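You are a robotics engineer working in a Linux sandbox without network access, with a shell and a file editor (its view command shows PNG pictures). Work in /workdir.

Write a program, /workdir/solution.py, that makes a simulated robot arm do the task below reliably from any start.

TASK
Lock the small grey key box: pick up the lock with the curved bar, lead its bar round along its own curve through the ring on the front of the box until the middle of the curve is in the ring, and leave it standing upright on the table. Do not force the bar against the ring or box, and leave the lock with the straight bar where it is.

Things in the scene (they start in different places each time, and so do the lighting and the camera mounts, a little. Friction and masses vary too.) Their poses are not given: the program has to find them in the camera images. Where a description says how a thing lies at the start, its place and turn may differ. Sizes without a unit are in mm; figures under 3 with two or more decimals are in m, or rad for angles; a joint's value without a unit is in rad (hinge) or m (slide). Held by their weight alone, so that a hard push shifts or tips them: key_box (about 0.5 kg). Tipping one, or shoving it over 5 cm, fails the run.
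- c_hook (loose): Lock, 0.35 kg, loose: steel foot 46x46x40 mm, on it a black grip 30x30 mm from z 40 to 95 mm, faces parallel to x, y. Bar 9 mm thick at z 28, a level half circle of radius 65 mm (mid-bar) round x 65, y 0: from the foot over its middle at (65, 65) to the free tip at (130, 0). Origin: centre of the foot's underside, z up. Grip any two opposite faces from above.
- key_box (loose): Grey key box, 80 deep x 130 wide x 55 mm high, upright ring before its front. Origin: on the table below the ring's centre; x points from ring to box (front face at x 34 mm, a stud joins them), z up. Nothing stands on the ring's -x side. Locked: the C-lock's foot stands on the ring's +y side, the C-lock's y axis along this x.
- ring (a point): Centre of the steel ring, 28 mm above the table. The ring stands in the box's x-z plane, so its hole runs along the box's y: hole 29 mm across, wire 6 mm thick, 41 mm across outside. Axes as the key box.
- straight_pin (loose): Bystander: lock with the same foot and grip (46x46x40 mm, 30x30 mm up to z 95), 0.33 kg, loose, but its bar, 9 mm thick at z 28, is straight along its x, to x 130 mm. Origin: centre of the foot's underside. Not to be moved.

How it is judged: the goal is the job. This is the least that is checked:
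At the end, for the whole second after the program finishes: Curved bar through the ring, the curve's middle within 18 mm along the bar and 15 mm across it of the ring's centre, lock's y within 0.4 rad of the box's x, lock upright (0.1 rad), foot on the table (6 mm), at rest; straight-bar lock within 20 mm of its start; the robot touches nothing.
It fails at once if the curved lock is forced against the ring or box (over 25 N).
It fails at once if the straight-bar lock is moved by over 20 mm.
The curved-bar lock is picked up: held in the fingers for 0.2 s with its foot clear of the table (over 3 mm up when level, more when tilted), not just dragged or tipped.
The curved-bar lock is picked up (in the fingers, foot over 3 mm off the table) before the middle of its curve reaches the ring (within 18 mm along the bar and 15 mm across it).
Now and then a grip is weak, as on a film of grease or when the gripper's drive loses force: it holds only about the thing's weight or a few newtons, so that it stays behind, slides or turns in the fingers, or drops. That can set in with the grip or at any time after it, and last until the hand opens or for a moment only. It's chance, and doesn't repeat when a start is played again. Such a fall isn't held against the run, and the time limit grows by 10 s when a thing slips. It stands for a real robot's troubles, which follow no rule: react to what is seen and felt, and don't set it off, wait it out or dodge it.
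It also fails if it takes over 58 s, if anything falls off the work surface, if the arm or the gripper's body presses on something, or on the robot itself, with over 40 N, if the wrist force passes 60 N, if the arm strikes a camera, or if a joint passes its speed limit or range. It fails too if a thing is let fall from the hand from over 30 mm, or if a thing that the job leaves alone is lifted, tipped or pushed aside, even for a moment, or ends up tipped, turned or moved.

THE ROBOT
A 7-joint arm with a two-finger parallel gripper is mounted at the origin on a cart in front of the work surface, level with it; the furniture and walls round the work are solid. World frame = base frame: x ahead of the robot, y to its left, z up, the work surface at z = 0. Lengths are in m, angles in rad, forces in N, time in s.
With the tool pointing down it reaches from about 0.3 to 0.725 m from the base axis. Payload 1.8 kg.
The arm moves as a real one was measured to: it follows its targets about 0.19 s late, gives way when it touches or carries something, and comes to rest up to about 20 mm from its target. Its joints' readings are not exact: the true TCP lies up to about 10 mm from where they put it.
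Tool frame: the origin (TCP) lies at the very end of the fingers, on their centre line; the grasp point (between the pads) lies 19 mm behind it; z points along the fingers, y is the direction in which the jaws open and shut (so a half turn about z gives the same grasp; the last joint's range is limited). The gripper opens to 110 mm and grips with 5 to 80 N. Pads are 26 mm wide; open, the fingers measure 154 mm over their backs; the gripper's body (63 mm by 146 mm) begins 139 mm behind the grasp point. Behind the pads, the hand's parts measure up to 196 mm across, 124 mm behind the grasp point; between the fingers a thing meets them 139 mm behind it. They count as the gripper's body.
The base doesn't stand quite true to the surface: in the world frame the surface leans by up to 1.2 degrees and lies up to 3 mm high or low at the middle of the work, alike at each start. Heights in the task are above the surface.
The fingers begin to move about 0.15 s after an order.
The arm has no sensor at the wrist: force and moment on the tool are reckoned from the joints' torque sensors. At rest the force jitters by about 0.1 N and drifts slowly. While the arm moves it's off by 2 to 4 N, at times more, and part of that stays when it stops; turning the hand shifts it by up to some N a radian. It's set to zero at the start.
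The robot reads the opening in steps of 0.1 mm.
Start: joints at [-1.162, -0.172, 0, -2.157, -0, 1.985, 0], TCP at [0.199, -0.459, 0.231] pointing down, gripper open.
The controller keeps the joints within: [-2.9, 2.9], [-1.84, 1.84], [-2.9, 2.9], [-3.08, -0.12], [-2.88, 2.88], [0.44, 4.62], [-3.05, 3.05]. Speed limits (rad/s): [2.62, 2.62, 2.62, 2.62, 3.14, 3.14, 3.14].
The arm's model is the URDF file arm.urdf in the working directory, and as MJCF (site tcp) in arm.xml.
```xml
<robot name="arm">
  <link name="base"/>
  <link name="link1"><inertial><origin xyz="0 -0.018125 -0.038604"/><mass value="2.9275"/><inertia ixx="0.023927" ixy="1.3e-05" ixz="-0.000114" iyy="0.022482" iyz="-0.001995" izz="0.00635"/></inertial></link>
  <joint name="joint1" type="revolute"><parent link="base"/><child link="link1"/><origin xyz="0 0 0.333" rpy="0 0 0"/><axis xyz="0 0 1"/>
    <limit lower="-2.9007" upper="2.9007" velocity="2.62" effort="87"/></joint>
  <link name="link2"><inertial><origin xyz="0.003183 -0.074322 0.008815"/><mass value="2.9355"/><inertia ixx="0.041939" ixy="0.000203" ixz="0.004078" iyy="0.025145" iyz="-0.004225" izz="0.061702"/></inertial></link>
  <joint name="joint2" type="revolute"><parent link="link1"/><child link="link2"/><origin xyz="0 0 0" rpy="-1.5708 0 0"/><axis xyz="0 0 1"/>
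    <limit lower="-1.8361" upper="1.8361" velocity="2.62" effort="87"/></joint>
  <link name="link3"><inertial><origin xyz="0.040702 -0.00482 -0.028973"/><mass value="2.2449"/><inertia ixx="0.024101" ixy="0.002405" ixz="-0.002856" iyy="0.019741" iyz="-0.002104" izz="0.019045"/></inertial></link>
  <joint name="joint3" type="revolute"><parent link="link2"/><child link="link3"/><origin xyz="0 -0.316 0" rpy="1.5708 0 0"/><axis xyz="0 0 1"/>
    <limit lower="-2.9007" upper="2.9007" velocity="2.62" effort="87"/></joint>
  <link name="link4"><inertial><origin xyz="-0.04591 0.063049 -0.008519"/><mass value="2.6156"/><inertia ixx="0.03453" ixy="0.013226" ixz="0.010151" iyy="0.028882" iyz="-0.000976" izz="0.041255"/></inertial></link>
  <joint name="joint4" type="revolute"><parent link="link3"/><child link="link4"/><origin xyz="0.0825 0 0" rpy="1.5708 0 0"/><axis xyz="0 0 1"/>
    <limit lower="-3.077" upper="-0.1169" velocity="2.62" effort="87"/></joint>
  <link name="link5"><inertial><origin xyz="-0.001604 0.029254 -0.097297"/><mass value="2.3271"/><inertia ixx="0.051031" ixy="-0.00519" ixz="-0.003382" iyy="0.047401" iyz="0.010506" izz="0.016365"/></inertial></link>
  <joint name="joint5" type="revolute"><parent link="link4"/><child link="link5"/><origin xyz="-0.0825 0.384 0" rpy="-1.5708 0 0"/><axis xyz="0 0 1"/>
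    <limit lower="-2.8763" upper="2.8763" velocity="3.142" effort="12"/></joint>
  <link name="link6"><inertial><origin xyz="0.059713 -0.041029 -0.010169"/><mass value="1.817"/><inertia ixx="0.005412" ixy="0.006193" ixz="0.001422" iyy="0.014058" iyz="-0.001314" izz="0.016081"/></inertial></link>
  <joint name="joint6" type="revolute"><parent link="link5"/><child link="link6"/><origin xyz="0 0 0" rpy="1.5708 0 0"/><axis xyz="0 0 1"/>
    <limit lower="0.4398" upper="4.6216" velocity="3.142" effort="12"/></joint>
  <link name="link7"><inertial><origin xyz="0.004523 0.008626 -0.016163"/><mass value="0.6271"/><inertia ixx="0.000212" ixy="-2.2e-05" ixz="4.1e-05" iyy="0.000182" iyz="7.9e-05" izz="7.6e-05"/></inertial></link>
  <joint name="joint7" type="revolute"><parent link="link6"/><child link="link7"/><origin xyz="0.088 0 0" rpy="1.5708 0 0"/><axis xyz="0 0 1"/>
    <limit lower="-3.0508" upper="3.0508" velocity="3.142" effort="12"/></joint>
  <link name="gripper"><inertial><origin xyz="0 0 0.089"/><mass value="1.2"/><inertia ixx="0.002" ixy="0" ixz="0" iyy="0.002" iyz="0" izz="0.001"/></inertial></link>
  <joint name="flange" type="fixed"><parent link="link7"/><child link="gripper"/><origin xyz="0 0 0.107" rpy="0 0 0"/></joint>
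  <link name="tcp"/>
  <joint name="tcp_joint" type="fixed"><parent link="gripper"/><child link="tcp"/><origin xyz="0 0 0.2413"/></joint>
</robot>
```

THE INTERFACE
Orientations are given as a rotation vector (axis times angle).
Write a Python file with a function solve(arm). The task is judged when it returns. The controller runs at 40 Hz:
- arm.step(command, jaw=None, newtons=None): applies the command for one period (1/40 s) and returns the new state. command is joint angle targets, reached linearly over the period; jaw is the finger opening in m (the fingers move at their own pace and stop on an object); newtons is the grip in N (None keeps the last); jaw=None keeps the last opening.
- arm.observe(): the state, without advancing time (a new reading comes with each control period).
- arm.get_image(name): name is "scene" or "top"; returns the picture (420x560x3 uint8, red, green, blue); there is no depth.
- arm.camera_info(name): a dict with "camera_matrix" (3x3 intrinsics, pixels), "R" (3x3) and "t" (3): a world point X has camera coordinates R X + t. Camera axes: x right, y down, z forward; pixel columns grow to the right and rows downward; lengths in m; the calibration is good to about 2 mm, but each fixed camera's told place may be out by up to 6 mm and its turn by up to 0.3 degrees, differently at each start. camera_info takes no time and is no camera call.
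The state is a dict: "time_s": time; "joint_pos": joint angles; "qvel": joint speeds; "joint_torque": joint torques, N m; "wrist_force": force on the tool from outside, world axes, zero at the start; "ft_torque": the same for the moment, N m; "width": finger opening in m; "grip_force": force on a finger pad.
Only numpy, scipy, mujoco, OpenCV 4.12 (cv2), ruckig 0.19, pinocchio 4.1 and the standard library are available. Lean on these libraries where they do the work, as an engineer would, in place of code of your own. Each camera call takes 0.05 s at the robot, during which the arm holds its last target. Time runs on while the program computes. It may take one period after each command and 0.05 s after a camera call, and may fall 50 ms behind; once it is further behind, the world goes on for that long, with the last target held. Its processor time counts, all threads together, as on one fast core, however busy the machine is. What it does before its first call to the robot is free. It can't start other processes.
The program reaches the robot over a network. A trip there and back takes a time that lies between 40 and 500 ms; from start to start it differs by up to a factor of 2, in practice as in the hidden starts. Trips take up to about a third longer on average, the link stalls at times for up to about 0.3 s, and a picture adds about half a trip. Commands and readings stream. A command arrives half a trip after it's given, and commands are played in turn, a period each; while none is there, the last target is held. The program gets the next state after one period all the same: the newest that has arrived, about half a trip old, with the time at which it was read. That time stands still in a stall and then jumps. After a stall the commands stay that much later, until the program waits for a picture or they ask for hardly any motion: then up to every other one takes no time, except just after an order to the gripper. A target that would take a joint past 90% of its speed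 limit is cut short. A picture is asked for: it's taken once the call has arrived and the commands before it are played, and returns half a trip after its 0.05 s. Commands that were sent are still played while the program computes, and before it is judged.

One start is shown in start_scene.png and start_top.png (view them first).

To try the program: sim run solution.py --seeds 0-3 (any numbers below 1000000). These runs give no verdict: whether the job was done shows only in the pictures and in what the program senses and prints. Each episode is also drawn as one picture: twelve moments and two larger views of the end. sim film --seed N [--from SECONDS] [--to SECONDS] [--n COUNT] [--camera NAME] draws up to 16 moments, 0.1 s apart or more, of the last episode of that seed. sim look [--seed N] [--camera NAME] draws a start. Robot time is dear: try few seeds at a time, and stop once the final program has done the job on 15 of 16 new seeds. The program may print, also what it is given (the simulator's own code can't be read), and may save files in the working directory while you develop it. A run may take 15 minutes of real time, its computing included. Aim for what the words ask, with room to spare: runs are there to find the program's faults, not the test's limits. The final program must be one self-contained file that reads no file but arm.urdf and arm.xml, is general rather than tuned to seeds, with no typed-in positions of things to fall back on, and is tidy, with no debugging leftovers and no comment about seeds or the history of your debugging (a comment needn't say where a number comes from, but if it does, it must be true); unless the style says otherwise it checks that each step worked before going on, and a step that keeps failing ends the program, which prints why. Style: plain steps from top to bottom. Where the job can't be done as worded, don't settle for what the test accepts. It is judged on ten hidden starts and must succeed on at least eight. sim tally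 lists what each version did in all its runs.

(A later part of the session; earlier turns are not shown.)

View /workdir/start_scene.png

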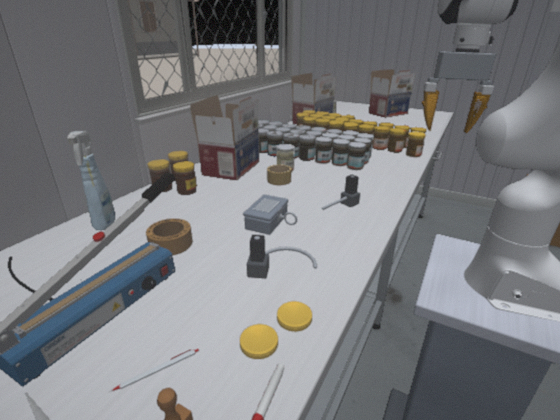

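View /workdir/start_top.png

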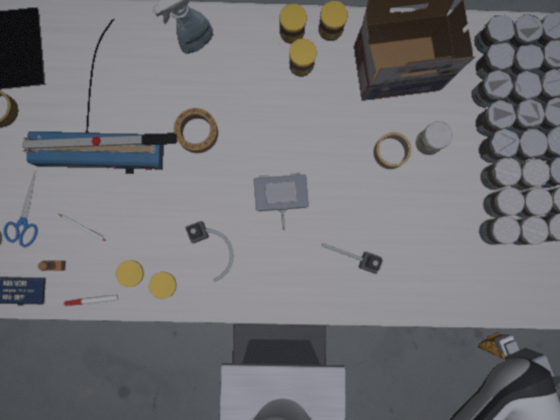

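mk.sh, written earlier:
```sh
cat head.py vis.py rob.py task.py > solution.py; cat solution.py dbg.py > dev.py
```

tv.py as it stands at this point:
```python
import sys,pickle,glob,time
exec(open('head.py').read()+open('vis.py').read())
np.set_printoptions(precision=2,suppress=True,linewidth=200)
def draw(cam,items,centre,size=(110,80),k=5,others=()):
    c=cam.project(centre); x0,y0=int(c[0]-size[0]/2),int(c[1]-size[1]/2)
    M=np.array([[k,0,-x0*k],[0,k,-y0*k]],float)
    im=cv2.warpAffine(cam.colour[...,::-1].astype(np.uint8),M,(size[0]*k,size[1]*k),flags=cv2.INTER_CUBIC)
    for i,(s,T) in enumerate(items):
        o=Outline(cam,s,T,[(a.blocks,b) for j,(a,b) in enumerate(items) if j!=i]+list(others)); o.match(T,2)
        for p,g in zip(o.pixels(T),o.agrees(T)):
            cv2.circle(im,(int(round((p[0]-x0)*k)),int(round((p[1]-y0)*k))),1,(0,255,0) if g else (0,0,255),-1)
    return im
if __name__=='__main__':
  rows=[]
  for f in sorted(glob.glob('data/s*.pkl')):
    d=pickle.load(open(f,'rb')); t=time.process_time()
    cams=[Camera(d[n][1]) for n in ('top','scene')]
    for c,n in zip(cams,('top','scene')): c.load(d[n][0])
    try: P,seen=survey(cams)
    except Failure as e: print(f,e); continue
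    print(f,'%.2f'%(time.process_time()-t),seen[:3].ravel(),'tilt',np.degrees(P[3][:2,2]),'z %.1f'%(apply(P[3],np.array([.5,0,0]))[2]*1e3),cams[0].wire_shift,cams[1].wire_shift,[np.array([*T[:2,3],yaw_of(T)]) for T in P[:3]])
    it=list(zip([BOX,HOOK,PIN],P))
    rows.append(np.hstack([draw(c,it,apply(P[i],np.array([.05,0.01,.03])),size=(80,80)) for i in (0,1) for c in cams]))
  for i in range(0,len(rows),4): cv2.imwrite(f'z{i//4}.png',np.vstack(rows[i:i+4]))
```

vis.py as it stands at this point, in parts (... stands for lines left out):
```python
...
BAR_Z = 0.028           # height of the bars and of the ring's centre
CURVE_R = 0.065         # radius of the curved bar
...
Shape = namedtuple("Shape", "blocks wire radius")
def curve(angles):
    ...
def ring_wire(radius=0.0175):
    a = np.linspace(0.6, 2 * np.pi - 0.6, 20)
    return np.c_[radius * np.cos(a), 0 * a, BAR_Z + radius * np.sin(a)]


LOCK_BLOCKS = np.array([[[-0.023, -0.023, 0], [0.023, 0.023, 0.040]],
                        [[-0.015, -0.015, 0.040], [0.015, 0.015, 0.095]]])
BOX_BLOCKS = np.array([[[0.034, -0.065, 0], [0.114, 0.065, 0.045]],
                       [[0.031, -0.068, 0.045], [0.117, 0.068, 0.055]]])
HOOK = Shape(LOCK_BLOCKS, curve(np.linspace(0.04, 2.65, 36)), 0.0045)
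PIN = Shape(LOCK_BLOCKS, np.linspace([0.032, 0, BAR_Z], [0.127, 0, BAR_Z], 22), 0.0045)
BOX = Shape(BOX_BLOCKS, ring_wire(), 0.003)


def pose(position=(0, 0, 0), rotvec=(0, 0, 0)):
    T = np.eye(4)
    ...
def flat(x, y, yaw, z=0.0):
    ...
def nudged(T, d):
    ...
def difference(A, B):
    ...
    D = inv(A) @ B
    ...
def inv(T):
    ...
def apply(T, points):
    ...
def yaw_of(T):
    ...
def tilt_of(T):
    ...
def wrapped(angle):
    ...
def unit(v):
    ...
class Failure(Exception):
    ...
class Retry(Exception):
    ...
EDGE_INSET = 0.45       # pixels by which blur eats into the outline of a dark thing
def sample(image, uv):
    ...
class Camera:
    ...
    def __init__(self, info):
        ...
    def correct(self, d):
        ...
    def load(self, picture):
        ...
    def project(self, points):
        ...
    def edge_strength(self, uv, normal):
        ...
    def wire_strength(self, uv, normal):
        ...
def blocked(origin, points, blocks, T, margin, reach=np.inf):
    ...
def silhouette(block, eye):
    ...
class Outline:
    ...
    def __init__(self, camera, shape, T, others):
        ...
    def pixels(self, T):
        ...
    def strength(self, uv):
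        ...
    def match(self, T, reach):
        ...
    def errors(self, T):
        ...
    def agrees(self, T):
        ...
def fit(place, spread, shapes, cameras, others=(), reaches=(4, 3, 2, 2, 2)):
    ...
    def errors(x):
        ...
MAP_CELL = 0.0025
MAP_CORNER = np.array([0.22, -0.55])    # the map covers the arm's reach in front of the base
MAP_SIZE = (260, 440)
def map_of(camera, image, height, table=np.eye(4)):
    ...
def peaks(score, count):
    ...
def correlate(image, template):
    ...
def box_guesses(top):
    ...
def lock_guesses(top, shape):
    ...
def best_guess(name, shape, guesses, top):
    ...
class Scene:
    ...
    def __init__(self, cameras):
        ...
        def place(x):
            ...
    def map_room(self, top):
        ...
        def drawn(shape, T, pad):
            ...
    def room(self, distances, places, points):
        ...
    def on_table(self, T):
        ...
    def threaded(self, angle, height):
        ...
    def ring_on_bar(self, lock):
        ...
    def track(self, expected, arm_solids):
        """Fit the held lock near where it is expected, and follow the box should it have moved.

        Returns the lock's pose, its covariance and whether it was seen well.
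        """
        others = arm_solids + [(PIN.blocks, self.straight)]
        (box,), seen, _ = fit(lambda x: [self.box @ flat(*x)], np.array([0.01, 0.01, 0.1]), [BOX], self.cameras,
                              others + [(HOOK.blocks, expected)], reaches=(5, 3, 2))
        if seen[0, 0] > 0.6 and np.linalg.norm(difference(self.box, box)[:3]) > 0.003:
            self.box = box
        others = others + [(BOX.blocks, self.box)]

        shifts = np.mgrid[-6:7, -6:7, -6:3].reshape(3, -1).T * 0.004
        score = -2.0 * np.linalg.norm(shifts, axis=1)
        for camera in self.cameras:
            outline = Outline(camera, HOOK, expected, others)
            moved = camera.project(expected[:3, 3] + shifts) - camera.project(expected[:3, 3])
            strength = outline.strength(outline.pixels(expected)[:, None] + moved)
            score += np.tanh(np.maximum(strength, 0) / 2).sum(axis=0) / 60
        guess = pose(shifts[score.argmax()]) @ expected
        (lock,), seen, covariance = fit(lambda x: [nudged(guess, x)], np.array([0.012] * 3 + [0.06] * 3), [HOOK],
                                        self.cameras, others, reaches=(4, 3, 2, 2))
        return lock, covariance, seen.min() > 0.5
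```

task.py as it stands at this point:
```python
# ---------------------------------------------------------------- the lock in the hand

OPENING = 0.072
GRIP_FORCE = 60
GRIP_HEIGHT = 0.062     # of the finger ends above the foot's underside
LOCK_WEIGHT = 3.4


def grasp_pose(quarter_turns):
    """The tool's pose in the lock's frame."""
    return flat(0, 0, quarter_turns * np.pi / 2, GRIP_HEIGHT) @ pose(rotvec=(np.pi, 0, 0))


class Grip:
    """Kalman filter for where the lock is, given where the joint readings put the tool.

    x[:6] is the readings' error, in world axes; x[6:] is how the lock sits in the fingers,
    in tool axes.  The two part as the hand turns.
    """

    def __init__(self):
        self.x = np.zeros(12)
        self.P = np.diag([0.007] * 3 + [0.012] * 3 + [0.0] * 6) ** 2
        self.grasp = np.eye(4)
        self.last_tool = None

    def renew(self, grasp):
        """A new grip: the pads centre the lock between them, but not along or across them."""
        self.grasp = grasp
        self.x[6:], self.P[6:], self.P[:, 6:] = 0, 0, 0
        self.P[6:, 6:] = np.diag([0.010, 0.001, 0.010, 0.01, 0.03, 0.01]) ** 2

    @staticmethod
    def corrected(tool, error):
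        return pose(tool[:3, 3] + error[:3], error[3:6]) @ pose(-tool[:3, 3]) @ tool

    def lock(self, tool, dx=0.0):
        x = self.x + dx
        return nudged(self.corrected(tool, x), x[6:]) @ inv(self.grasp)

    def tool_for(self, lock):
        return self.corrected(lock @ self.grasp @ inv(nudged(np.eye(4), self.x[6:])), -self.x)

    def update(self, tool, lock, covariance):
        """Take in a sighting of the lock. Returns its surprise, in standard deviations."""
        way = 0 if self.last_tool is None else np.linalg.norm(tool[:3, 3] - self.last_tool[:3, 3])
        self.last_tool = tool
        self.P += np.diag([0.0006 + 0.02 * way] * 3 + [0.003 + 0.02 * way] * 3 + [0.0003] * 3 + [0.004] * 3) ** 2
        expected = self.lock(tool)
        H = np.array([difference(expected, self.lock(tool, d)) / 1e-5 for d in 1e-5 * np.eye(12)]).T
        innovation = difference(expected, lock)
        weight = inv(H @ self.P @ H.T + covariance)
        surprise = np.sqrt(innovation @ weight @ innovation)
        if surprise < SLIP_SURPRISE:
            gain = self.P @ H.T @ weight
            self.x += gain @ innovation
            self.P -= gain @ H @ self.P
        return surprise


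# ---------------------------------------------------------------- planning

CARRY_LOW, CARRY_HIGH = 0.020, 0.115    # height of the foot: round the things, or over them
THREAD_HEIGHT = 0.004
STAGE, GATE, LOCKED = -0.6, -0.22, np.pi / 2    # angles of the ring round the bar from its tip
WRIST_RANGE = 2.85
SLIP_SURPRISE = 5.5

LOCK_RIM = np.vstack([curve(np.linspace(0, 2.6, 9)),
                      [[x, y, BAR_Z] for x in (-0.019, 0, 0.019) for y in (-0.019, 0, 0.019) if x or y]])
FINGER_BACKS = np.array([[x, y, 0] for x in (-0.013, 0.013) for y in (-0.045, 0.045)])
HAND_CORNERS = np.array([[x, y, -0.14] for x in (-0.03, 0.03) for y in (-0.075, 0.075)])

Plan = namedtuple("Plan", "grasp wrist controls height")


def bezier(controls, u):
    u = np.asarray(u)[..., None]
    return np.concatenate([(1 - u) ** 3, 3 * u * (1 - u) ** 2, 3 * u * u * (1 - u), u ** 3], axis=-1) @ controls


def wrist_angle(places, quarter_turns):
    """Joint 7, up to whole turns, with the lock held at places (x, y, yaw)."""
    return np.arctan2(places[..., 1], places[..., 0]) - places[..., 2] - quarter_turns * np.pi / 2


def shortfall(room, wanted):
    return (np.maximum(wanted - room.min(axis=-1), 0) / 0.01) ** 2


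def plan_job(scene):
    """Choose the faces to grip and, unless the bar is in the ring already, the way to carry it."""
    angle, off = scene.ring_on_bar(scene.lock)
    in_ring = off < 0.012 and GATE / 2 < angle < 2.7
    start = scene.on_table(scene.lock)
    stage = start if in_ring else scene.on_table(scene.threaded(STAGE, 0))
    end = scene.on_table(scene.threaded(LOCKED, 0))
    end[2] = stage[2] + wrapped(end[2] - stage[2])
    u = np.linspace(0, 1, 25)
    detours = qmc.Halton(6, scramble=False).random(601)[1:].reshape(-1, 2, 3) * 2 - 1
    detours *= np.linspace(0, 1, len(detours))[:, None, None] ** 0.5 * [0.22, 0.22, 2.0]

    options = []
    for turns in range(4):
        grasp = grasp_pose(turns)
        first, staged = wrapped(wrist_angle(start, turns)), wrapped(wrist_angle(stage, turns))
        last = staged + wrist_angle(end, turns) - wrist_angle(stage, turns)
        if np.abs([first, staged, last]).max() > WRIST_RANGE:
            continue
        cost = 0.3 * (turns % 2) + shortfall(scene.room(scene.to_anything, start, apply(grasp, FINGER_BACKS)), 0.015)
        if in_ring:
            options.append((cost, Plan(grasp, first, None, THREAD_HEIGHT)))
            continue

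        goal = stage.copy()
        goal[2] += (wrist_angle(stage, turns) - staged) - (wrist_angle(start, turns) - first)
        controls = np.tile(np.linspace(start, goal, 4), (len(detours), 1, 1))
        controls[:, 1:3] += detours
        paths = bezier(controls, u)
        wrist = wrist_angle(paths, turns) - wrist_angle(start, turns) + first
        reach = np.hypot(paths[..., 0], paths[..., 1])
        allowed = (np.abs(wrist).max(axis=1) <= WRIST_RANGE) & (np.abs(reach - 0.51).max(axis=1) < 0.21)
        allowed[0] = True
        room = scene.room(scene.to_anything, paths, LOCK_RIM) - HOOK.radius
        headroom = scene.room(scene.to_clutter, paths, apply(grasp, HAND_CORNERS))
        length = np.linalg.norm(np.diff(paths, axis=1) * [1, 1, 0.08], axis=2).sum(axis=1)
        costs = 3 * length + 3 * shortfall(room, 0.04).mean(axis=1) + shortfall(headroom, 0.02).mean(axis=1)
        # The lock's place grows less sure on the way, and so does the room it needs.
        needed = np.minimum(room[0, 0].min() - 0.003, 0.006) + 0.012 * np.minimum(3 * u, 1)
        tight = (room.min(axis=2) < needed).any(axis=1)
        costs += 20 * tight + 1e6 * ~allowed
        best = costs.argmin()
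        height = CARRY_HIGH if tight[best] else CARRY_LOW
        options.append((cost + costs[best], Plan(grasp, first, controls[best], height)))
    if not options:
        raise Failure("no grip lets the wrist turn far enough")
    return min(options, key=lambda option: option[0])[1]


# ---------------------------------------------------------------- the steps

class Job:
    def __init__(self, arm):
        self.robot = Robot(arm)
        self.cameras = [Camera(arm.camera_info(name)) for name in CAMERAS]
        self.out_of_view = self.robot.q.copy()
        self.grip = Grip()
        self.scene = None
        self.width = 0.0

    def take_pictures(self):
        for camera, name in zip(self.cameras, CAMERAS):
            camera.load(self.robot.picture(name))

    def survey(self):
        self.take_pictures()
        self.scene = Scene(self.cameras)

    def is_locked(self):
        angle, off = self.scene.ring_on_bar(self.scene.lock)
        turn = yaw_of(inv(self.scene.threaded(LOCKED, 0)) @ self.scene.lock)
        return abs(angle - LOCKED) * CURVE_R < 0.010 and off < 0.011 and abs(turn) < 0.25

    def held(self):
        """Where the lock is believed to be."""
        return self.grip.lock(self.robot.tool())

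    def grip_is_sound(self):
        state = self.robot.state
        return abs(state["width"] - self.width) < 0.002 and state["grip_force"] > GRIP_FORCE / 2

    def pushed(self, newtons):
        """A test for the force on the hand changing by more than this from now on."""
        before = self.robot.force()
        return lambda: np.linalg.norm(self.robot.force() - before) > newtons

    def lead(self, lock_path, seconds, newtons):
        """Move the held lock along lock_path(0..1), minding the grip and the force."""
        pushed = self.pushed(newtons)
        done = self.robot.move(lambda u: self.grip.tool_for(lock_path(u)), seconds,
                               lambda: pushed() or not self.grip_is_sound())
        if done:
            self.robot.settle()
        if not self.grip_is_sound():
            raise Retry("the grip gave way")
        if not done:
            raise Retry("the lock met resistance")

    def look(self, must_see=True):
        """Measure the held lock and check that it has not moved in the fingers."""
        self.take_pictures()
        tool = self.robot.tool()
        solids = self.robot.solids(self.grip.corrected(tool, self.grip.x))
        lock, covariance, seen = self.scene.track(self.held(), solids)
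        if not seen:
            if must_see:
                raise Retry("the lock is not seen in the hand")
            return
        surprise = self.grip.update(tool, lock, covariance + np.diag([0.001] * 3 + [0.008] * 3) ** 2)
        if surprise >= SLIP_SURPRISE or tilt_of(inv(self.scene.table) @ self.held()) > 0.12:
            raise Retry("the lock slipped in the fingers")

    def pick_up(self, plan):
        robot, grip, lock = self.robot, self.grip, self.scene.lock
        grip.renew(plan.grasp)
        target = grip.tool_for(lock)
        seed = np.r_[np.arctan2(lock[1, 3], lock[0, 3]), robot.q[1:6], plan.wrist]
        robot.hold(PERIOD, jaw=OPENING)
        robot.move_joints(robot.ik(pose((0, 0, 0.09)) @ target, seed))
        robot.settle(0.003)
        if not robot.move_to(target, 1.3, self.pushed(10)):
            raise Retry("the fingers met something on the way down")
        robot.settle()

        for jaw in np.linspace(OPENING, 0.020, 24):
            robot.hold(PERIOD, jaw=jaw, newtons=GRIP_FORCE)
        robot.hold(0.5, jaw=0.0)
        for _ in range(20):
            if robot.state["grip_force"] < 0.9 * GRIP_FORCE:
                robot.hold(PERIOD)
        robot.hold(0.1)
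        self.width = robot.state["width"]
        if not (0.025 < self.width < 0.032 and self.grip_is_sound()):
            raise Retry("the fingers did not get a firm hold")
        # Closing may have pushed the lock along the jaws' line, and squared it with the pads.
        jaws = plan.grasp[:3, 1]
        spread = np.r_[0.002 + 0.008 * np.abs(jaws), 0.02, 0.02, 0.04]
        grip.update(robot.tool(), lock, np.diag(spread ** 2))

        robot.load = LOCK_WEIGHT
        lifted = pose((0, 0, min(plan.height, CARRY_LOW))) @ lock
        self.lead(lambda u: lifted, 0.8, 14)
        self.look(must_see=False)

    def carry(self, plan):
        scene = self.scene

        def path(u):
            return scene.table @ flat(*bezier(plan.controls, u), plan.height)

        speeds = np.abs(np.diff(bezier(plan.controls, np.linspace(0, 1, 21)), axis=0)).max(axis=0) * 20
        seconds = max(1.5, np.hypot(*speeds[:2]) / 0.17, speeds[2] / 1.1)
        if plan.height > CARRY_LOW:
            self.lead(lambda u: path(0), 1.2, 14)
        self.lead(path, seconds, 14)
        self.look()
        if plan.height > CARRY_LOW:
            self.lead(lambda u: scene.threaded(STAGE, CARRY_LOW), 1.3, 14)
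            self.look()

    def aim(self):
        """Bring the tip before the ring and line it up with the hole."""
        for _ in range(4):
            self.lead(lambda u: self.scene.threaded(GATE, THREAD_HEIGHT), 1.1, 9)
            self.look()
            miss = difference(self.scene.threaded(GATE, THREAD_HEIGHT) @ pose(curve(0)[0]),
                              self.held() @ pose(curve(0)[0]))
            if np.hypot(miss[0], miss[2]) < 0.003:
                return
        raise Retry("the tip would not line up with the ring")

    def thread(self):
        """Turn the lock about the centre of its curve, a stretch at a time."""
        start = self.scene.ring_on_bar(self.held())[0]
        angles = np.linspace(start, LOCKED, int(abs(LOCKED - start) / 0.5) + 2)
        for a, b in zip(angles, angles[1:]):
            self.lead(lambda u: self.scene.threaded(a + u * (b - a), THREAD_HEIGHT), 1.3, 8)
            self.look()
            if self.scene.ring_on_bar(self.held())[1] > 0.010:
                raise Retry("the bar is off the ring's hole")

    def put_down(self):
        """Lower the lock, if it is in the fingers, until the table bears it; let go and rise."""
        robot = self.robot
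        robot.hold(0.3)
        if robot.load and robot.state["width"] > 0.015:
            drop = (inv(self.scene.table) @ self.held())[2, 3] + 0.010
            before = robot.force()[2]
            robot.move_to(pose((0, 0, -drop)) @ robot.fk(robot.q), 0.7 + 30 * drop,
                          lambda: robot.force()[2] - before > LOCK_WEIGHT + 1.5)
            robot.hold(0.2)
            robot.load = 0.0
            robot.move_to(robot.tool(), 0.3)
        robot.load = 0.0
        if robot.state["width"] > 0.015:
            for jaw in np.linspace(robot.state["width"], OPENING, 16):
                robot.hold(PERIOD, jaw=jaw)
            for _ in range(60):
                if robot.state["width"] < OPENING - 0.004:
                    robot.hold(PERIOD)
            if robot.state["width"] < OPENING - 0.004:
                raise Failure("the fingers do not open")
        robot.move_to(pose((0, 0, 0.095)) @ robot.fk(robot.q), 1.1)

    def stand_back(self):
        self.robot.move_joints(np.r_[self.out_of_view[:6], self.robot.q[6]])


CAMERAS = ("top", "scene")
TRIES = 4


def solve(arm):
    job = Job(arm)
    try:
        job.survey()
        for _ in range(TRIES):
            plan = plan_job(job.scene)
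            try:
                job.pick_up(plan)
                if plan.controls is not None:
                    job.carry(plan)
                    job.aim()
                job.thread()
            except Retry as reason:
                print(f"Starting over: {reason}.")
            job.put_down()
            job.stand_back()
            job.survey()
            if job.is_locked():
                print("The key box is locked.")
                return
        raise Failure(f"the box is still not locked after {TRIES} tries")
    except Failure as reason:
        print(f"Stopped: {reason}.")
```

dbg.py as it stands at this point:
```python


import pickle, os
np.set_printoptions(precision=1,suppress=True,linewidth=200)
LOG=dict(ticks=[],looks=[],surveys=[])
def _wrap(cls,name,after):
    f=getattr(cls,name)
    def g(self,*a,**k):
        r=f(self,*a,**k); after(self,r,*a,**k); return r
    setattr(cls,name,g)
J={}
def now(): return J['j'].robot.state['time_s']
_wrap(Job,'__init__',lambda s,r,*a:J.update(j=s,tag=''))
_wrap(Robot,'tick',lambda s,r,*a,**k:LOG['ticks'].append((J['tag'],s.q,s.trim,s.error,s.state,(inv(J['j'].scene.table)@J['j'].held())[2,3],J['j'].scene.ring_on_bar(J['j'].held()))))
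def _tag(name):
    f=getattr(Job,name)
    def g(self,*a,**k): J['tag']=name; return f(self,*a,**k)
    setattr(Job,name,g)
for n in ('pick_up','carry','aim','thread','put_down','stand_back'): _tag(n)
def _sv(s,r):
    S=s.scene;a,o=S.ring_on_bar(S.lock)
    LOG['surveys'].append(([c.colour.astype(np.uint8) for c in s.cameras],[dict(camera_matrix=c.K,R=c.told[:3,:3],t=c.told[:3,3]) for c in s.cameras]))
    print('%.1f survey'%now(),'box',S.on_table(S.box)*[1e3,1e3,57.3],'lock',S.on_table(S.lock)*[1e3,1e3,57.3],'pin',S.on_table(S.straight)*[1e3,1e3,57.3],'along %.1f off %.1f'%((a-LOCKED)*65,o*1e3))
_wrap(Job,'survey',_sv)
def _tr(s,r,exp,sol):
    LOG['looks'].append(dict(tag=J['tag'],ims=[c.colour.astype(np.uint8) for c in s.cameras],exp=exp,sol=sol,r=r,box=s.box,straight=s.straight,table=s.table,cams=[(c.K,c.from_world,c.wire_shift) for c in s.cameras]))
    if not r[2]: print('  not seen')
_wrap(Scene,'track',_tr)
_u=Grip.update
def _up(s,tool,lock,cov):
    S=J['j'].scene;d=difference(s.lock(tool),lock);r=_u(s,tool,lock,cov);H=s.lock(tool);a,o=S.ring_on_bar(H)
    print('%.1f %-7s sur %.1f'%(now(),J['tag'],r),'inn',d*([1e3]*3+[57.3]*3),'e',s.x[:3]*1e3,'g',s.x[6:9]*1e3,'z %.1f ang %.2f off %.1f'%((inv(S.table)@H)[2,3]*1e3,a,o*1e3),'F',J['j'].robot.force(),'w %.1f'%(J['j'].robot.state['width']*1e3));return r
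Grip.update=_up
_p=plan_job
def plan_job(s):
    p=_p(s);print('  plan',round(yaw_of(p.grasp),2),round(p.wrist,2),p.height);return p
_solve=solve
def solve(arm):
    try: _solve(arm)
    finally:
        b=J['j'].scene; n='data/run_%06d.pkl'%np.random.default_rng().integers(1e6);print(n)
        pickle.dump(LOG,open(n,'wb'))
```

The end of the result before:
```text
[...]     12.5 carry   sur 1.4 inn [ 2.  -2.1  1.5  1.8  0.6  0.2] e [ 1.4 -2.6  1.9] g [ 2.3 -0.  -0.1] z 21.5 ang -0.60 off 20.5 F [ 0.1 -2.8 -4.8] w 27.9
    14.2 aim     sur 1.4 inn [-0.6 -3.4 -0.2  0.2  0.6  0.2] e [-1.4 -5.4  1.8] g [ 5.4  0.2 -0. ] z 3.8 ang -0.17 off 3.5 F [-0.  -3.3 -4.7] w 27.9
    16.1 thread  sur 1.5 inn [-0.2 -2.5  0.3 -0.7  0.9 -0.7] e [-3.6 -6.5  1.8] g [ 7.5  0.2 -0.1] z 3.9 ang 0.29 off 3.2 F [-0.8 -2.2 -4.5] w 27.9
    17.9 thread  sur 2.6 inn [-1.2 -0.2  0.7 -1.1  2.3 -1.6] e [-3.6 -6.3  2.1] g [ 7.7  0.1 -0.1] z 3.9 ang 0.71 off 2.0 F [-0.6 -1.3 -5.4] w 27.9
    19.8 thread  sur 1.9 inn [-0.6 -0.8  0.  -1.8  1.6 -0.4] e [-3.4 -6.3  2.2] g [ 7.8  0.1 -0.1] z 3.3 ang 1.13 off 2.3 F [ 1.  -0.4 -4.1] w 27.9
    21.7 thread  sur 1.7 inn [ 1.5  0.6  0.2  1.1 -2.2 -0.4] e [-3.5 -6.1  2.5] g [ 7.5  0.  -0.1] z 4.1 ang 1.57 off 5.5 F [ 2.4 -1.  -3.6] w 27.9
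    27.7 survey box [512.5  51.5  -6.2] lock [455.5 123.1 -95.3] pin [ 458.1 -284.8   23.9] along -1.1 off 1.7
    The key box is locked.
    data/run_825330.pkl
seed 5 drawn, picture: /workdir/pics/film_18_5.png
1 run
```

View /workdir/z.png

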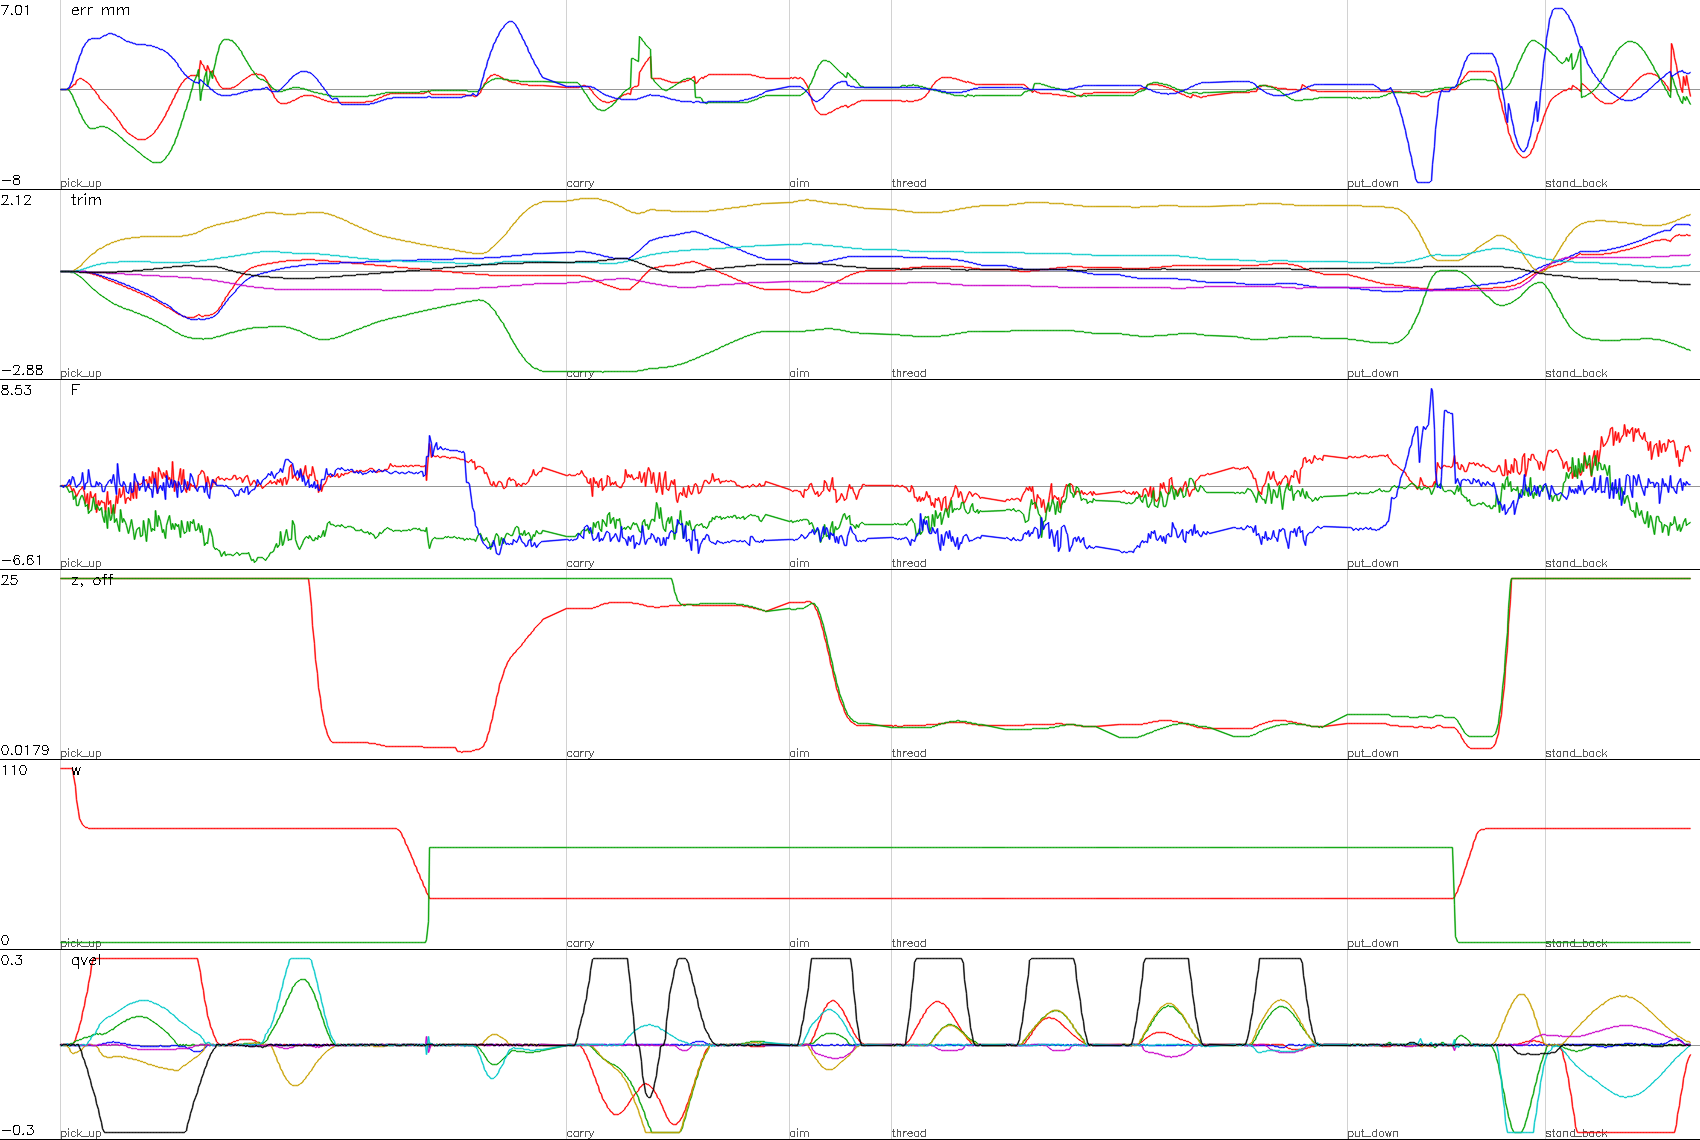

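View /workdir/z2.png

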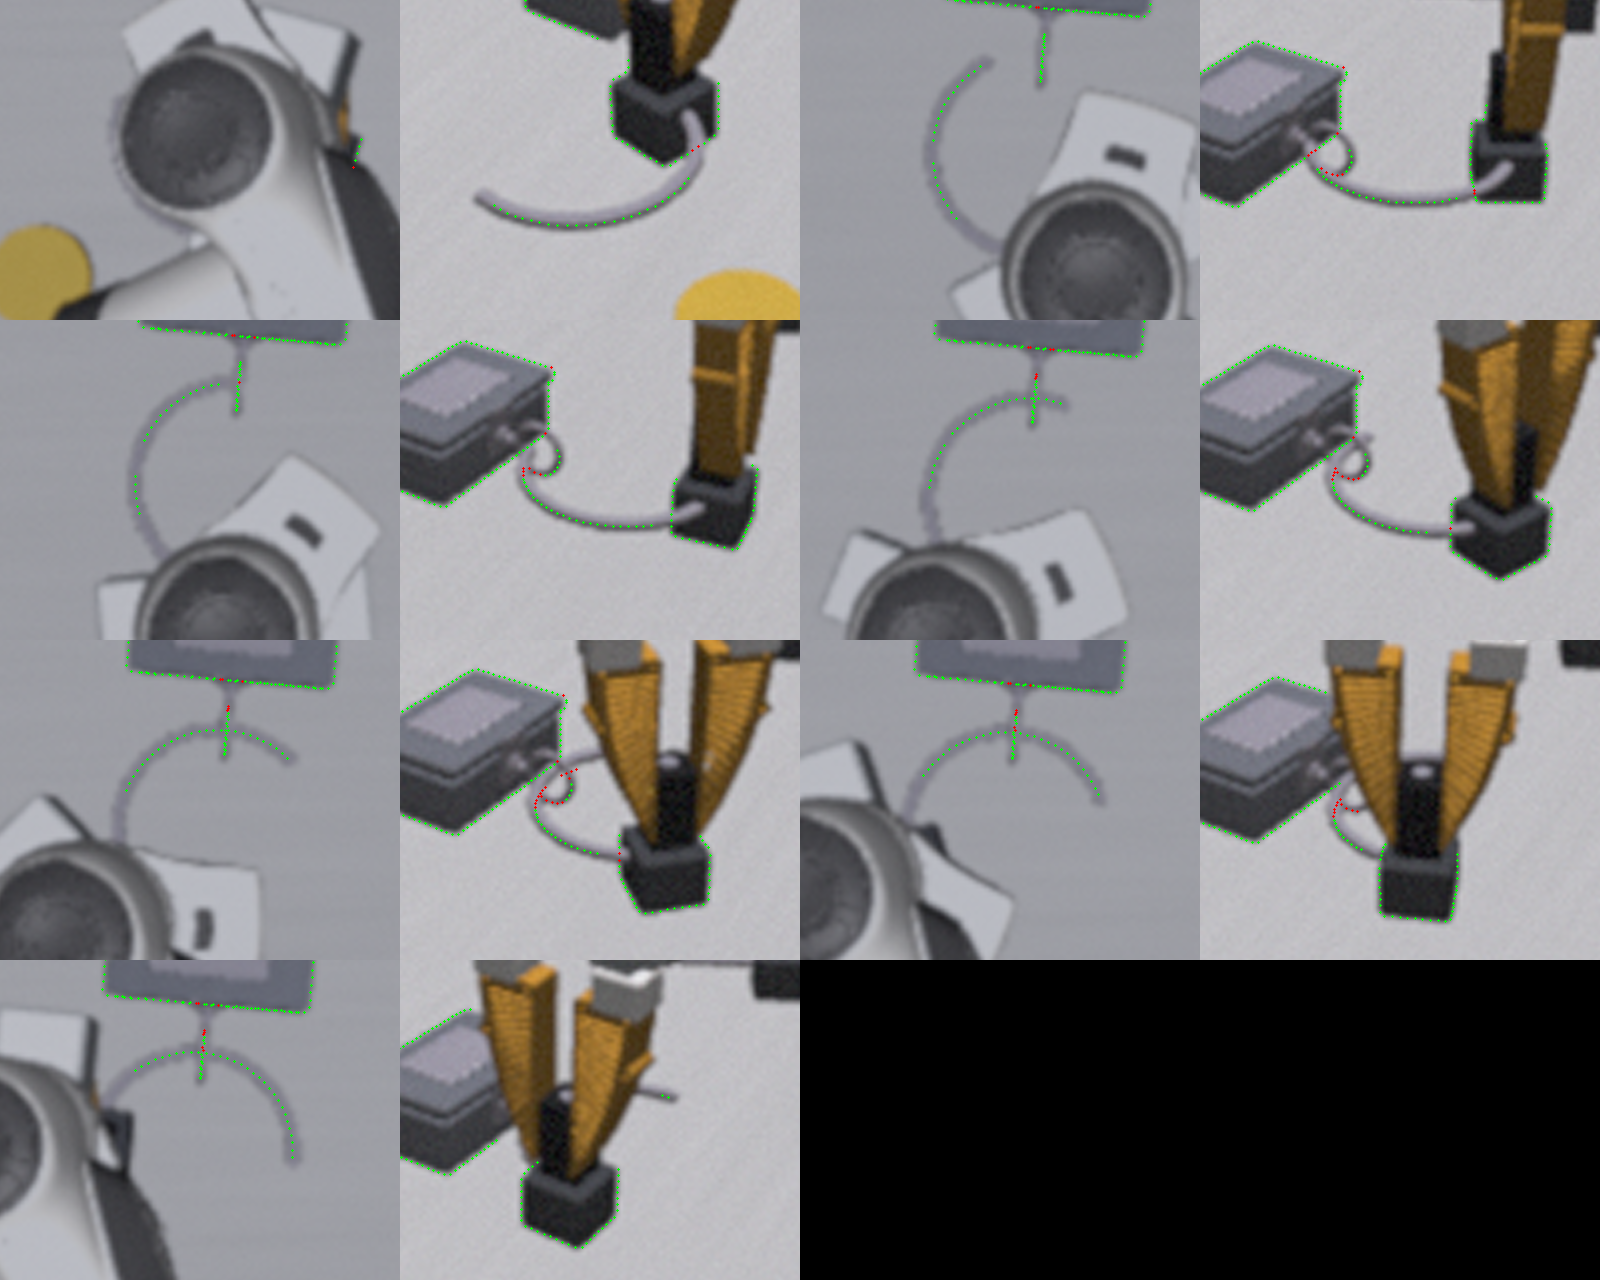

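```bash
cd /workdir; cat > an3.py <<'E'
exec(open('tv.py').read().split("if __name__")[0]+open('rob.py').read())
D=pickle.load(open(sys.argv[1],'rb'));L=D['ticks']
class A:
    def observe(s): return L[0][4]
R=Robot(A())
def cams_of(k,ims):
    cams=[]
    for (K,F,w),im in zip(k['cams'],ims):
        c=Camera(dict(camera_matrix=K,R=F[:3,:3],t=F[:3,3]));c.wire_shift=w;c.load(im);cams.append(c)
    return cams
def show(n,H,cov):
    E=inv(k['table'])@H;print(n,E[:3,3]*1e3,'up',np.degrees(E[:2,2]),'barz',apply(E,curve([0,1.57]))[:,2]*1e3,'sd',np.sqrt(np.diag(cov))*([1e3]*3+[57]*3))
for k in D['looks']: show(k['tag'],k['r'][0],k['r'][1])
g=k['r'][0];cams=cams_of(k,D['surveys'][-1][0])
(H,),seen,cov=fit(lambda x:[nudged(g,x)],np.array([.01]*3+[.05]*3),[HOOK],cams,[(BOX_BLOCKS,k['box'])]);show('free end',H,cov)
g=D['looks'][0]['exp']@flat(0,0,0,-.02);cams=cams_of(k,D['surveys'][0][0])
(H,),seen,cov=fit(lambda x:[nudged(g,x)],np.array([.01]*3+[.05]*3),[HOOK],cams,[(BOX_BLOCKS,k['box'])]);show('free start',H,cov)
(H,),seen,cov=fit(lambda x:[nudged(k['box'],x)],np.array([.01]*3+[.05]*3),[BOX],cams,[(LOCK_BLOCKS,H)]);show('box',H,cov)
for l in [l for l in L if l[0]=='put_down'][::3][:30]:
    T=inv(k['table'])@R.fk(l[4]['joint_pos']);print('%.2f'%l[4]['time_s'],T[:3,3]*1e3,np.degrees(T[:2,2]),l[4]['wrist_force'],l[4]['width'])
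E
python an3.py $(ls -t data/run_* | head -1)
```

```text
pick_up [456.24 207.89  20.92] up [0.97 0.35] barz [47.58 49.21] sd [0.83 1.12 1.09 1.1  0.42 1.16]
carry [391.39  27.32  21.25] up [ 1.43 -1.21] barz [47.71 50.45] sd [0.4  1.18 0.96 1.04 0.59 1.09]
aim [383.15  47.63   3.64] up [ 0.61 -0.06] barz [30.27 31.1 ] sd [0.54 1.23 1.16 1.25 0.79 1.05]
thread [384.88  80.38   4.2 ] up [1.11 0.31] barz [30.12 30.36] sd [0.88 1.   0.96 1.36 1.34 0.82]
thread [401.21 106.69   4.32] up [ 2.36 -0.9 ] barz [27.18 28.44] sd [0.78 0.57 0.78 1.17 1.38 0.52]
thread [425.33 120.53   3.4 ] up [ 2.15 -0.99] barz [27.7  27.58] sd [0.97 0.49 0.79 1.13 2.21 0.46]
thread [454.4  122.38   3.82] up [-0.82  2.26] barz [36.67 35.44] sd [0.73 0.93 0.83 2.   0.78 0.73]
free end [454.66 123.49   1.1 ] up [ 0.27 -0.11] barz [28.94 28.7 ] sd [0.34 0.56 0.5  0.71 0.36 0.45]
free start [457.14 208.87   0.74] up [-0.59  0.64] barz [27.72 27.38] sd [0.31 0.39 0.48 0.5  0.29 0.4 ]
box [511.11  52.35   1.45] up [ 0.81 -1.08] barz [27.36 29.53] sd [0.31 0.38 0.66 0.4  0.41 0.24]
21.77 [458.3  138.04  63.36] [ 2.14 -2.31] [ 2.38 -0.8  -3.6 ] 0.027864
21.85 [458.3  138.04  63.36] [ 2.14 -2.31] [ 2.49 -0.64 -3.72] 0.027864
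21.93 [458.3  138.04  63.36] [ 2.14 -2.31] [ 2.51 -0.56 -3.74] 0.027864
22.00 [458.3  138.04  63.36] [ 2.14 -2.31] [ 2.59 -0.65 -3.7 ] 0.027864
22.07 [458.3  138.04  63.36] [ 2.14 -2.31] [ 2.65 -0.64 -3.64] 0.027864
22.15 [458.3  138.04  63.36] [ 2.14 -2.31] [ 2.53 -0.5  -3.6 ] 0.027864
22.23 [458.3  138.02  63.36] [ 2.14 -2.31] [ 2.53 -0.48 -3.82] 0.027864
22.30 [458.32 137.97  63.36] [ 2.14 -2.31] [ 2.63 -0.22 -3.78] 0.027864
22.38 [458.35 137.86  63.36] [ 2.13 -2.31] [ 2.66 -0.41 -3.4 ] 0.027864
22.45 [458.34 137.69  63.25] [ 2.12 -2.31] [ 2.51 -0.45 -3.06] 0.027864
22.52 [458.3  137.56  63.08] [ 2.1  -2.32] [ 1.88 -0.02 -1.09] 0.027864
22.60 [458.31 137.56  63.05] [ 2.1  -2.32] [ 1.66 -0.06 -0.36] 0.027864
22.68 [458.33 137.58  63.01] [ 2.11 -2.32] [ 1.39 -0.12  1.06] 0.027864
22.75 [458.36 137.56  62.97] [ 2.11 -2.32] [ 0.95 -0.13  2.16] 0.027864
22.82 [458.39 137.52  62.92] [ 2.12 -2.33] [0.37 0.18 3.64] 0.027864
22.90 [458.41 137.49  62.87] [ 2.14 -2.34] [-0.06  0.04  5.1 ] 0.027864
22.98 [458.63 137.58  62.95] [ 2.18 -2.32] [ 0.77 -0.26  3.2 ] 0.027864
23.05 [458.68 137.51  62.88] [ 2.19 -2.31] [ 0.07 -0.11  4.95] 0.027864
23.12 [458.64 137.5   62.82] [ 2.19 -2.31] [-0.   -0.19  6.39] 0.027864
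23.20 [458.69 137.48  62.87] [ 2.2  -2.31] [ 0.4  -0.13  4.93] 0.027864
23.27 [458.79 137.51  63.07] [ 2.23 -2.3 ] [ 1.8  -0.02 -0.06] 0.027864
23.35 [458.67 137.47  62.88] [ 2.2  -2.31] [ 1.8  -0.35  4.98] 0.027864
23.43 [458.64 137.45  62.81] [ 2.2  -2.31] [ 1.72 -0.43  6.36] 0.027864
23.50 [458.65 137.45  62.82] [ 2.2  -2.31] [ 1.72 -0.44  6.31] 0.027864
23.57 [458.48 137.28  62.45] [ 2.16 -2.33] [2.05 0.02 0.69] 0.031967999999999996
23.65 [457.91 137.09  61.37] [ 2.03 -2.37] [ 1.92 -0.74  0.5 ] 0.039744
23.73 [457.37 136.93  60.36] [ 1.92 -2.41] [ 1.26 -0.97  0.52] 0.048383999999999996
23.80 [457.09 136.84  59.83] [ 1.86 -2.43] [ 1.93 -1.6   0.2 ] 0.057131999999999995
23.88 [457.08 136.83  59.81] [ 1.86 -2.43] [ 1.82 -1.7   0.44] 0.06598799999999999
23.95 [457.08 136.83  59.81] [ 1.86 -2.43] [ 1.76 -1.54  0.32] 0.07074
```

```bash
cd /workdir; python - <<'E'
s=open('vis.py').read()
s=s.replace("""HOOK = Shape(""","""RING_BLOCKS = np.array([[[-0.0205, -0.003, 0.0075], [0.034, 0.003, 0.0485]]])
HOOK = Shape(""")
s=s.replace("others = others + [(BOX.blocks, self.box)]","others = others + [(BOX_BLOCKS, self.box), (RING_BLOCKS, self.box)]")
open('vis.py','w').write(s)
s=open('task.py').read()
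s=s.replace("[0.003 + 0.02 * way] * 3 + [0.0003] * 3 + [0.004] * 3","[0.001 + 0.02 * way] * 3 + [0.0003] * 3 + [0.002] * 3")
s=s.replace("np.diag([0.001] * 3 + [0.008] * 3)","np.diag([0.001] * 3 + [0.015, 0.015, 0.008])")
s=s.replace("0.002 + 0.008 * np.abs(jaws), 0.02, 0.02, 0.04","0.002 + 0.008 * np.abs(jaws), 0.015, 0.015, 0.04")
open('task.py','w').write(s)
s=open('dbg.py').read()
s=s.replace("exp=exp,","exp=exp,tool=J['j'].robot.tool(),grasp=J['j'].grip.grasp,")
s=s.replace("_p=plan_job","""_pd=Job.put_down
def pd(s):
    n=len(LOG['ticks']);_pd(s);T=LOG['ticks'][n:];z=[t[5]*1e3 for t in T if t[4]['grip_force']>30]
    if z: print('  put down from %.1f to %.1f'%(z[0],min(z)),'Fz max %.1f'%max(t[4]['wrist_force'][2] for t in T))
Job.put_down=pd
_p=plan_job""")
open('dbg.py','w').write(s)
E
sh mk.sh; sim run dev.py --seeds 17,7,14,20 2>&1 || true
```

```text
seed 17: ran (31.42 s, 1.06 s of it while the program computed)
  peaks (forces smoothed over 0.04 s; joint_speed as a share of its limit): {'wrist_N': 8.79, 'joint_speed': 0.65}
  printed:
    0.4 survey box [ 539.8 -126.1   -3.6] lock [ 521.6  358.6 -135.7] pin [ 510.8 -339.5   31.8] along -40.8 off 379.1
      plan 1.57 1.4 0.02
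    7.0 pick_up sur 0.1 inn [ 1.1  0.  -0.2 -0.  -0.1 -0. ] e [-0.2 -0.2 -0.1] g [0.  0.  0.1] z 0.0 ang 0.94 off 379.4 F [-0.8  0.9  1.8] w 28.0
    8.7 pick_up sur 1.7 inn [ 4.3 -0.   0.2 -1.1 -0.5 -1.5] e [-2.9 -2.9  0.1] g [ 0.1  0.1 -0. ] z 20.4 ang 0.96 off 378.2 F [-0.4 -0.3 -3. ] w 28.0
    13.8 carry   sur 1.1 inn [ 1.4  8.5  4.5  1.5  1.  -0.7] e [-4.   2.7  4.4] g [ 1.9  0.1 -0. ] z 23.4 ang -0.70 off 22.6 F [ 1.1 -3.4 -3.6] w 28.0
    15.9 aim     sur 1.0 inn [-1.9 -0.4 -0.8  1.   0.5  0.7] e [-5.5  3.9  4.1] g [-0.1  0.1 -0.1] z 4.0 ang -0.22 off 3.7 F [ 0.9 -3.  -3.9] w 28.0
    17.9 thread  sur 1.8 inn [ 0.3 -2.  -1.2  1.4  0.7  2.2] e [-5.7  3.8  3.8] g [-0.9  0.1 -0.1] z 3.2 ang 0.21 off 2.8 F [-0.7 -2.9 -4.8] w 28.0
    20.1 thread  sur 0.5 inn [ 0.1 -0.3 -0.2 -0.   0.7 -0. ] e [-5.7  3.6  3.7] g [-0.9  0.2 -0.1] z 3.5 ang 0.67 off 3.3 F [-1.7 -2.3 -4. ] w 28.0
    22.0 thread  sur 1.7 inn [-0.6  0.7  0.1  1.   1.1  1.8] e [-5.4  3.5  3.6] g [-1.   0.1 -0.1] z 3.5 ang 1.11 off 3.5 F [-0.6 -2.5 -4.3] w 28.0
    24.0 thread  sur 1.4 inn [-0.3 -0.2  0.4  0.1  0.9  2.4] e [-5.5  3.2  3.6] g [-0.9  0.2 -0.1] z 3.6 ang 1.57 off 3.4 F [-1.4 -0.2 -3.3] w 28.0
      put down from 3.6 to 1.2 Fz max 11.0
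    29.8 survey box [ 540.4 -128.1   -3.5] lock [480.9 -60.5 -94.1] pin [ 511.5 -342.2   31.5] along 1.8 off 0.8
    The key box is locked.
    data/run_837558.pkl
seed 7: ran (31.01 s, 1.06 s of it while the program computed)
  peaks (forces smoothed over 0.04 s; joint_speed as a share of its limit): {'wrist_N': 8.01, 'joint_speed': 0.62}
  printed:
    0.3 survey box [723.4 -16.8  -8. ] lock [ 636.1 -204.   106.8] pin [447.6 250.4   2.1] along -167.0 off 98.9
      plan 0.0 -2.17 0.02
    6.7 pick_up sur 0.0 inn [ 0.   0.1 -0.2  0.   0.  -0.1] e [-0.   0.  -0.1] g [ 0.  -0.   0.1] z 0.0 ang -1.00 off 98.9 F [-2.9 -0.6  3.2] w 27.9
    8.3 pick_up sur 1.5 inn [ 2.1  4.8  0.5  0.7 -0.  -1. ] e [-4.1 -0.5  0.1] g [ 0.8 -0.1 -0. ] z 20.3 ang -1.01 off 103.7 F [-3.2 -1.3 -3.6] w 27.9
    13.8 carry   sur 1.9 inn [-2.4 -0.7  0.9  0.2  1.  -2.4] e [-5.1 -3.5  0.2] g [ 1.4  0.1 -0.1] z 20.1 ang -0.54 off 19.5 F [-3.   0.2 -2.8] w 27.9
    15.5 aim     sur 2.0 inn [ 0.7 -2.7 -2.1  2.1  2.1  1.6] e [-5.3 -5.  -0.4] g [ 2.7  0.2 -0. ] z 4.0 ang -0.21 off 2.2 F [-1.4 -0.4 -3.8] w 27.9
    17.4 thread  sur 1.2 inn [ 5.  -3.6 -4.   0.8  1.6  0.6] e [-5.1 -5.3 -0.6] g [3.  0.2 0. ] z 3.9 ang 0.23 off 3.4 F [-0.9 -0.3 -4.2] w 27.9
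    19.3 thread  sur 0.8 inn [ 0.1  0.4 -0.1 -0.6  0.2  0.6] e [-4.7 -5.2 -0.6] g [2.7 0.1 0. ] z 3.5 ang 0.66 off 3.4 F [-0.6 -0.1 -3.5] w 27.9
    21.2 thread  sur 0.5 inn [-1.1  0.1  0.5  0.7  0.2  0.4] e [-4.7 -4.6 -0.4] g [ 2.4  0.3 -0. ] z 4.1 ang 1.11 off 4.0 F [-1.  -0.4 -2.8] w 27.9
    23.4 thread  sur 1.1 inn [ 0.1  0.4 -0.5 -0.5 -0.5 -1.6] e [-4.7 -4.2 -0.3] g [ 2.3  0.3 -0. ] z 3.8 ang 1.56 off 3.8 F [-0.2 -0.5 -3.1] w 27.9
      put down from 3.8 to 0.9 Fz max 10.0
    29.4 survey box [724.  -18.9  -8. ] lock [ 671.4   54.5 -100.3] pin [448.4 248.    2.1] along 2.2 off 0.1
    The key box is locked.
    data/run_149468.pkl
seed 14: ran (29.42 s, 1.04 s of it while the program computed)
  peaks (forces smoothed over 0.04 s; joint_speed as a share of its limit): {'wrist_N': 5.78, 'joint_speed': 0.49}
  printed:
    0.3 survey box [503.6 -99.   10.4] lock [523.2 235.1 105.6] pin [ 424.  -306.2   20.6] along 84.1 off 331.7
      plan 0.0 -1.42 0.02
    7.1 pick_up sur 0.1 inn [ 0.1  0.5 -0.6  0.1  0.  -0.1] e [-0.1 -0.  -0.2] g [ 0.1 -0.   0.4] z 0.0 ang 2.86 off 331.7 F [1.1 1.3 2.7] w 27.9
    8.8 pick_up sur 1.7 inn [ 0.6  4.8  1.1 -1.   0.4 -1.5] e [-4.7 -1.   0.1] g [ 0.4 -0.1  0. ] z 20.4 ang 2.89 off 331.1 F [-0.7  1.7 -4.2] w 27.9
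    13.1 carry   sur 1.5 inn [ 4.4  6.8  1.8 -0.  -0.  -2.1] e [-5.3  6.1  1.3] g [-0.5 -0.2  0. ] z 21.0 ang -0.71 off 21.0 F [ 0.7  1.9 -4. ] w 27.9
    14.9 aim     sur 0.7 inn [-0.6 -0.2 -0.5  0.9  0.3  0.8] e [-5.3  6.1  1.2] g [-0.7 -0.2  0. ] z 4.3 ang -0.21 off 4.2 F [ 1.2  0.6 -5.5] w 27.9
    16.8 thread  sur 0.8 inn [-0.3 -1.6 -0.3  0.   0.1  0.9] e [-6.1  5.5  1.2] g [-0.1 -0.   0. ] z 4.2 ang 0.23 off 4.0 F [ 0.8 -1.5 -5. ] w 27.9
    18.7 thread  sur 0.4 inn [-0.3 -0.5  0.1 -0.   0.4  0.3] e [-6.4  5.4  1.2] g [-0.   0.1  0. ] z 4.5 ang 0.66 off 4.5 F [ 0.3 -1.  -5. ] w 27.9
    20.5 thread  sur 1.1 inn [-0.5 -0.3  0.1 -0.7  1.2 -0.5] e [-6.5  5.6  1.3] g [0.1 0.1 0. ] z 3.9 ang 1.12 off 3.1 F [-1.1  0.1 -4.4] w 27.9
    22.4 thread  sur 0.5 inn [-0.1 -0.4  0.4 -0.7  0.4  0.1] e [-6.5  5.5  1.5] g [ 0.2  0.1 -0. ] z 3.8 ang 1.57 off 3.8 F [-0.4  0.3 -4.3] w 27.9
      put down from 3.8 to 1.4 Fz max 9.1
    27.8 survey box [502.1 -97.5  10.6] lock [429.7 -46.2 -79.7] pin [ 422.8 -305.2   20.3] along 1.6 off 2.9
    The key box is locked.
    data/run_944570.pkl
seed 20: ran (27.52 s, 1.07 s of it while the program computed)
  peaks (forces smoothed over 0.04 s; joint_speed as a share of its limit): {'wrist_N': 8.7, 'joint_speed': 0.53}
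  printed:
    0.3 survey box [484.  -21.6   0.7] lock [484.8 155.3 -11.1] pin [ 467.3 -311.    26.7] along -215.9 off 111.5
      plan 0.0 0.5 0.02
    6.0 pick_up sur 0.1 inn [-0.9 -0.8 -0.5 -0.1  0.1 -0.1] e [-0.3 -0.2 -0.2] g [-0.5  0.   0.3] z 0.0 ang -1.75 off 112.1 F [-2.7 -2.1  2.3] w 27.9
    7.8 pick_up sur 2.5 inn [ -0.3 -10.6   0.1   0.8  -0.4   2.3] e [-2.4 -9.4  0.3] g [-0.9  0.2 -0. ] z 19.8 ang -1.77 off 104.5 F [-3.3 -2.  -3.6] w 27.9
    10.7 carry   sur 3.0 inn [ 2.6  9.2  3.4 -0.3  0.1 -4. ] e [-7.  -4.9  2. ] g [ 2.3  0.2 -0.2] z 22.4 ang -0.67 off 22.8 F [-2.2 -3.9 -2.9] w 27.9
    12.3 aim     sur 1.1 inn [-1.1  0.7  0.4 -0.1  0.1 -1.2] e [-7.8 -4.9  2.1] g [ 2.3  0.3 -0.2] z 4.3 ang -0.20 off 4.5 F [-3.7 -4.2 -2. ] w 27.9
    14.4 thread  sur 2.5 inn [ 2.1 -3.5 -2.6  1.  -0.8  3.3] e [-8.5 -6.2  1.5] g [ 3.3  0.3 -0.1] z 3.3 ang 0.25 off 3.4 F [-2.8 -2.5 -2.4] w 27.9
    16.3 thread  sur 1.1 inn [ 1.7 -0.7 -0.6 -0.8 -1.2  0.8] e [-8.2 -6.7  1.2] g [ 3.5  0.2 -0. ] z 3.8 ang 0.69 off 4.0 F [-1.3 -0.6 -1.2] w 27.9
    18.2 thread  sur 1.0 inn [-1.7  0.9  0.8  0.1  1.2  0.3] e [-7.5 -6.2  1.6] g [ 2.8  0.3 -0. ] z 4.2 ang 1.11 off 3.9 F [-0.5  0.7 -2.3] w 27.9
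    20.0 thread  sur 1.2 inn [-0.8 -0.2  1.4  0.3 -0.4  1. ] e [-7.4 -6.   2.2] g [ 2.7  0.4 -0.1] z 4.2 ang 1.55 off 4.2 F [ 0.5  1.2 -2.1] w 27.9
      put down from 4.2 to 1.7 Fz max 9.8
    25.9 survey box [483.5 -22.8   1. ] lock [423.4  42.1 -89. ] pin [ 467.  -313.    26.4] along -1.1 off 6.0
    The key box is locked.
    data/run_012429.pkl
seed 7 drawn, picture: /workdir/pics/film_22_7.png
seed 14 drawn, picture: /workdir/pics/film_22_14.png
seed 17 drawn, picture: /workdir/pics/film_22_17.png
seed 20 drawn, picture: /workdir/pics/film_22_20.png
4 run
```

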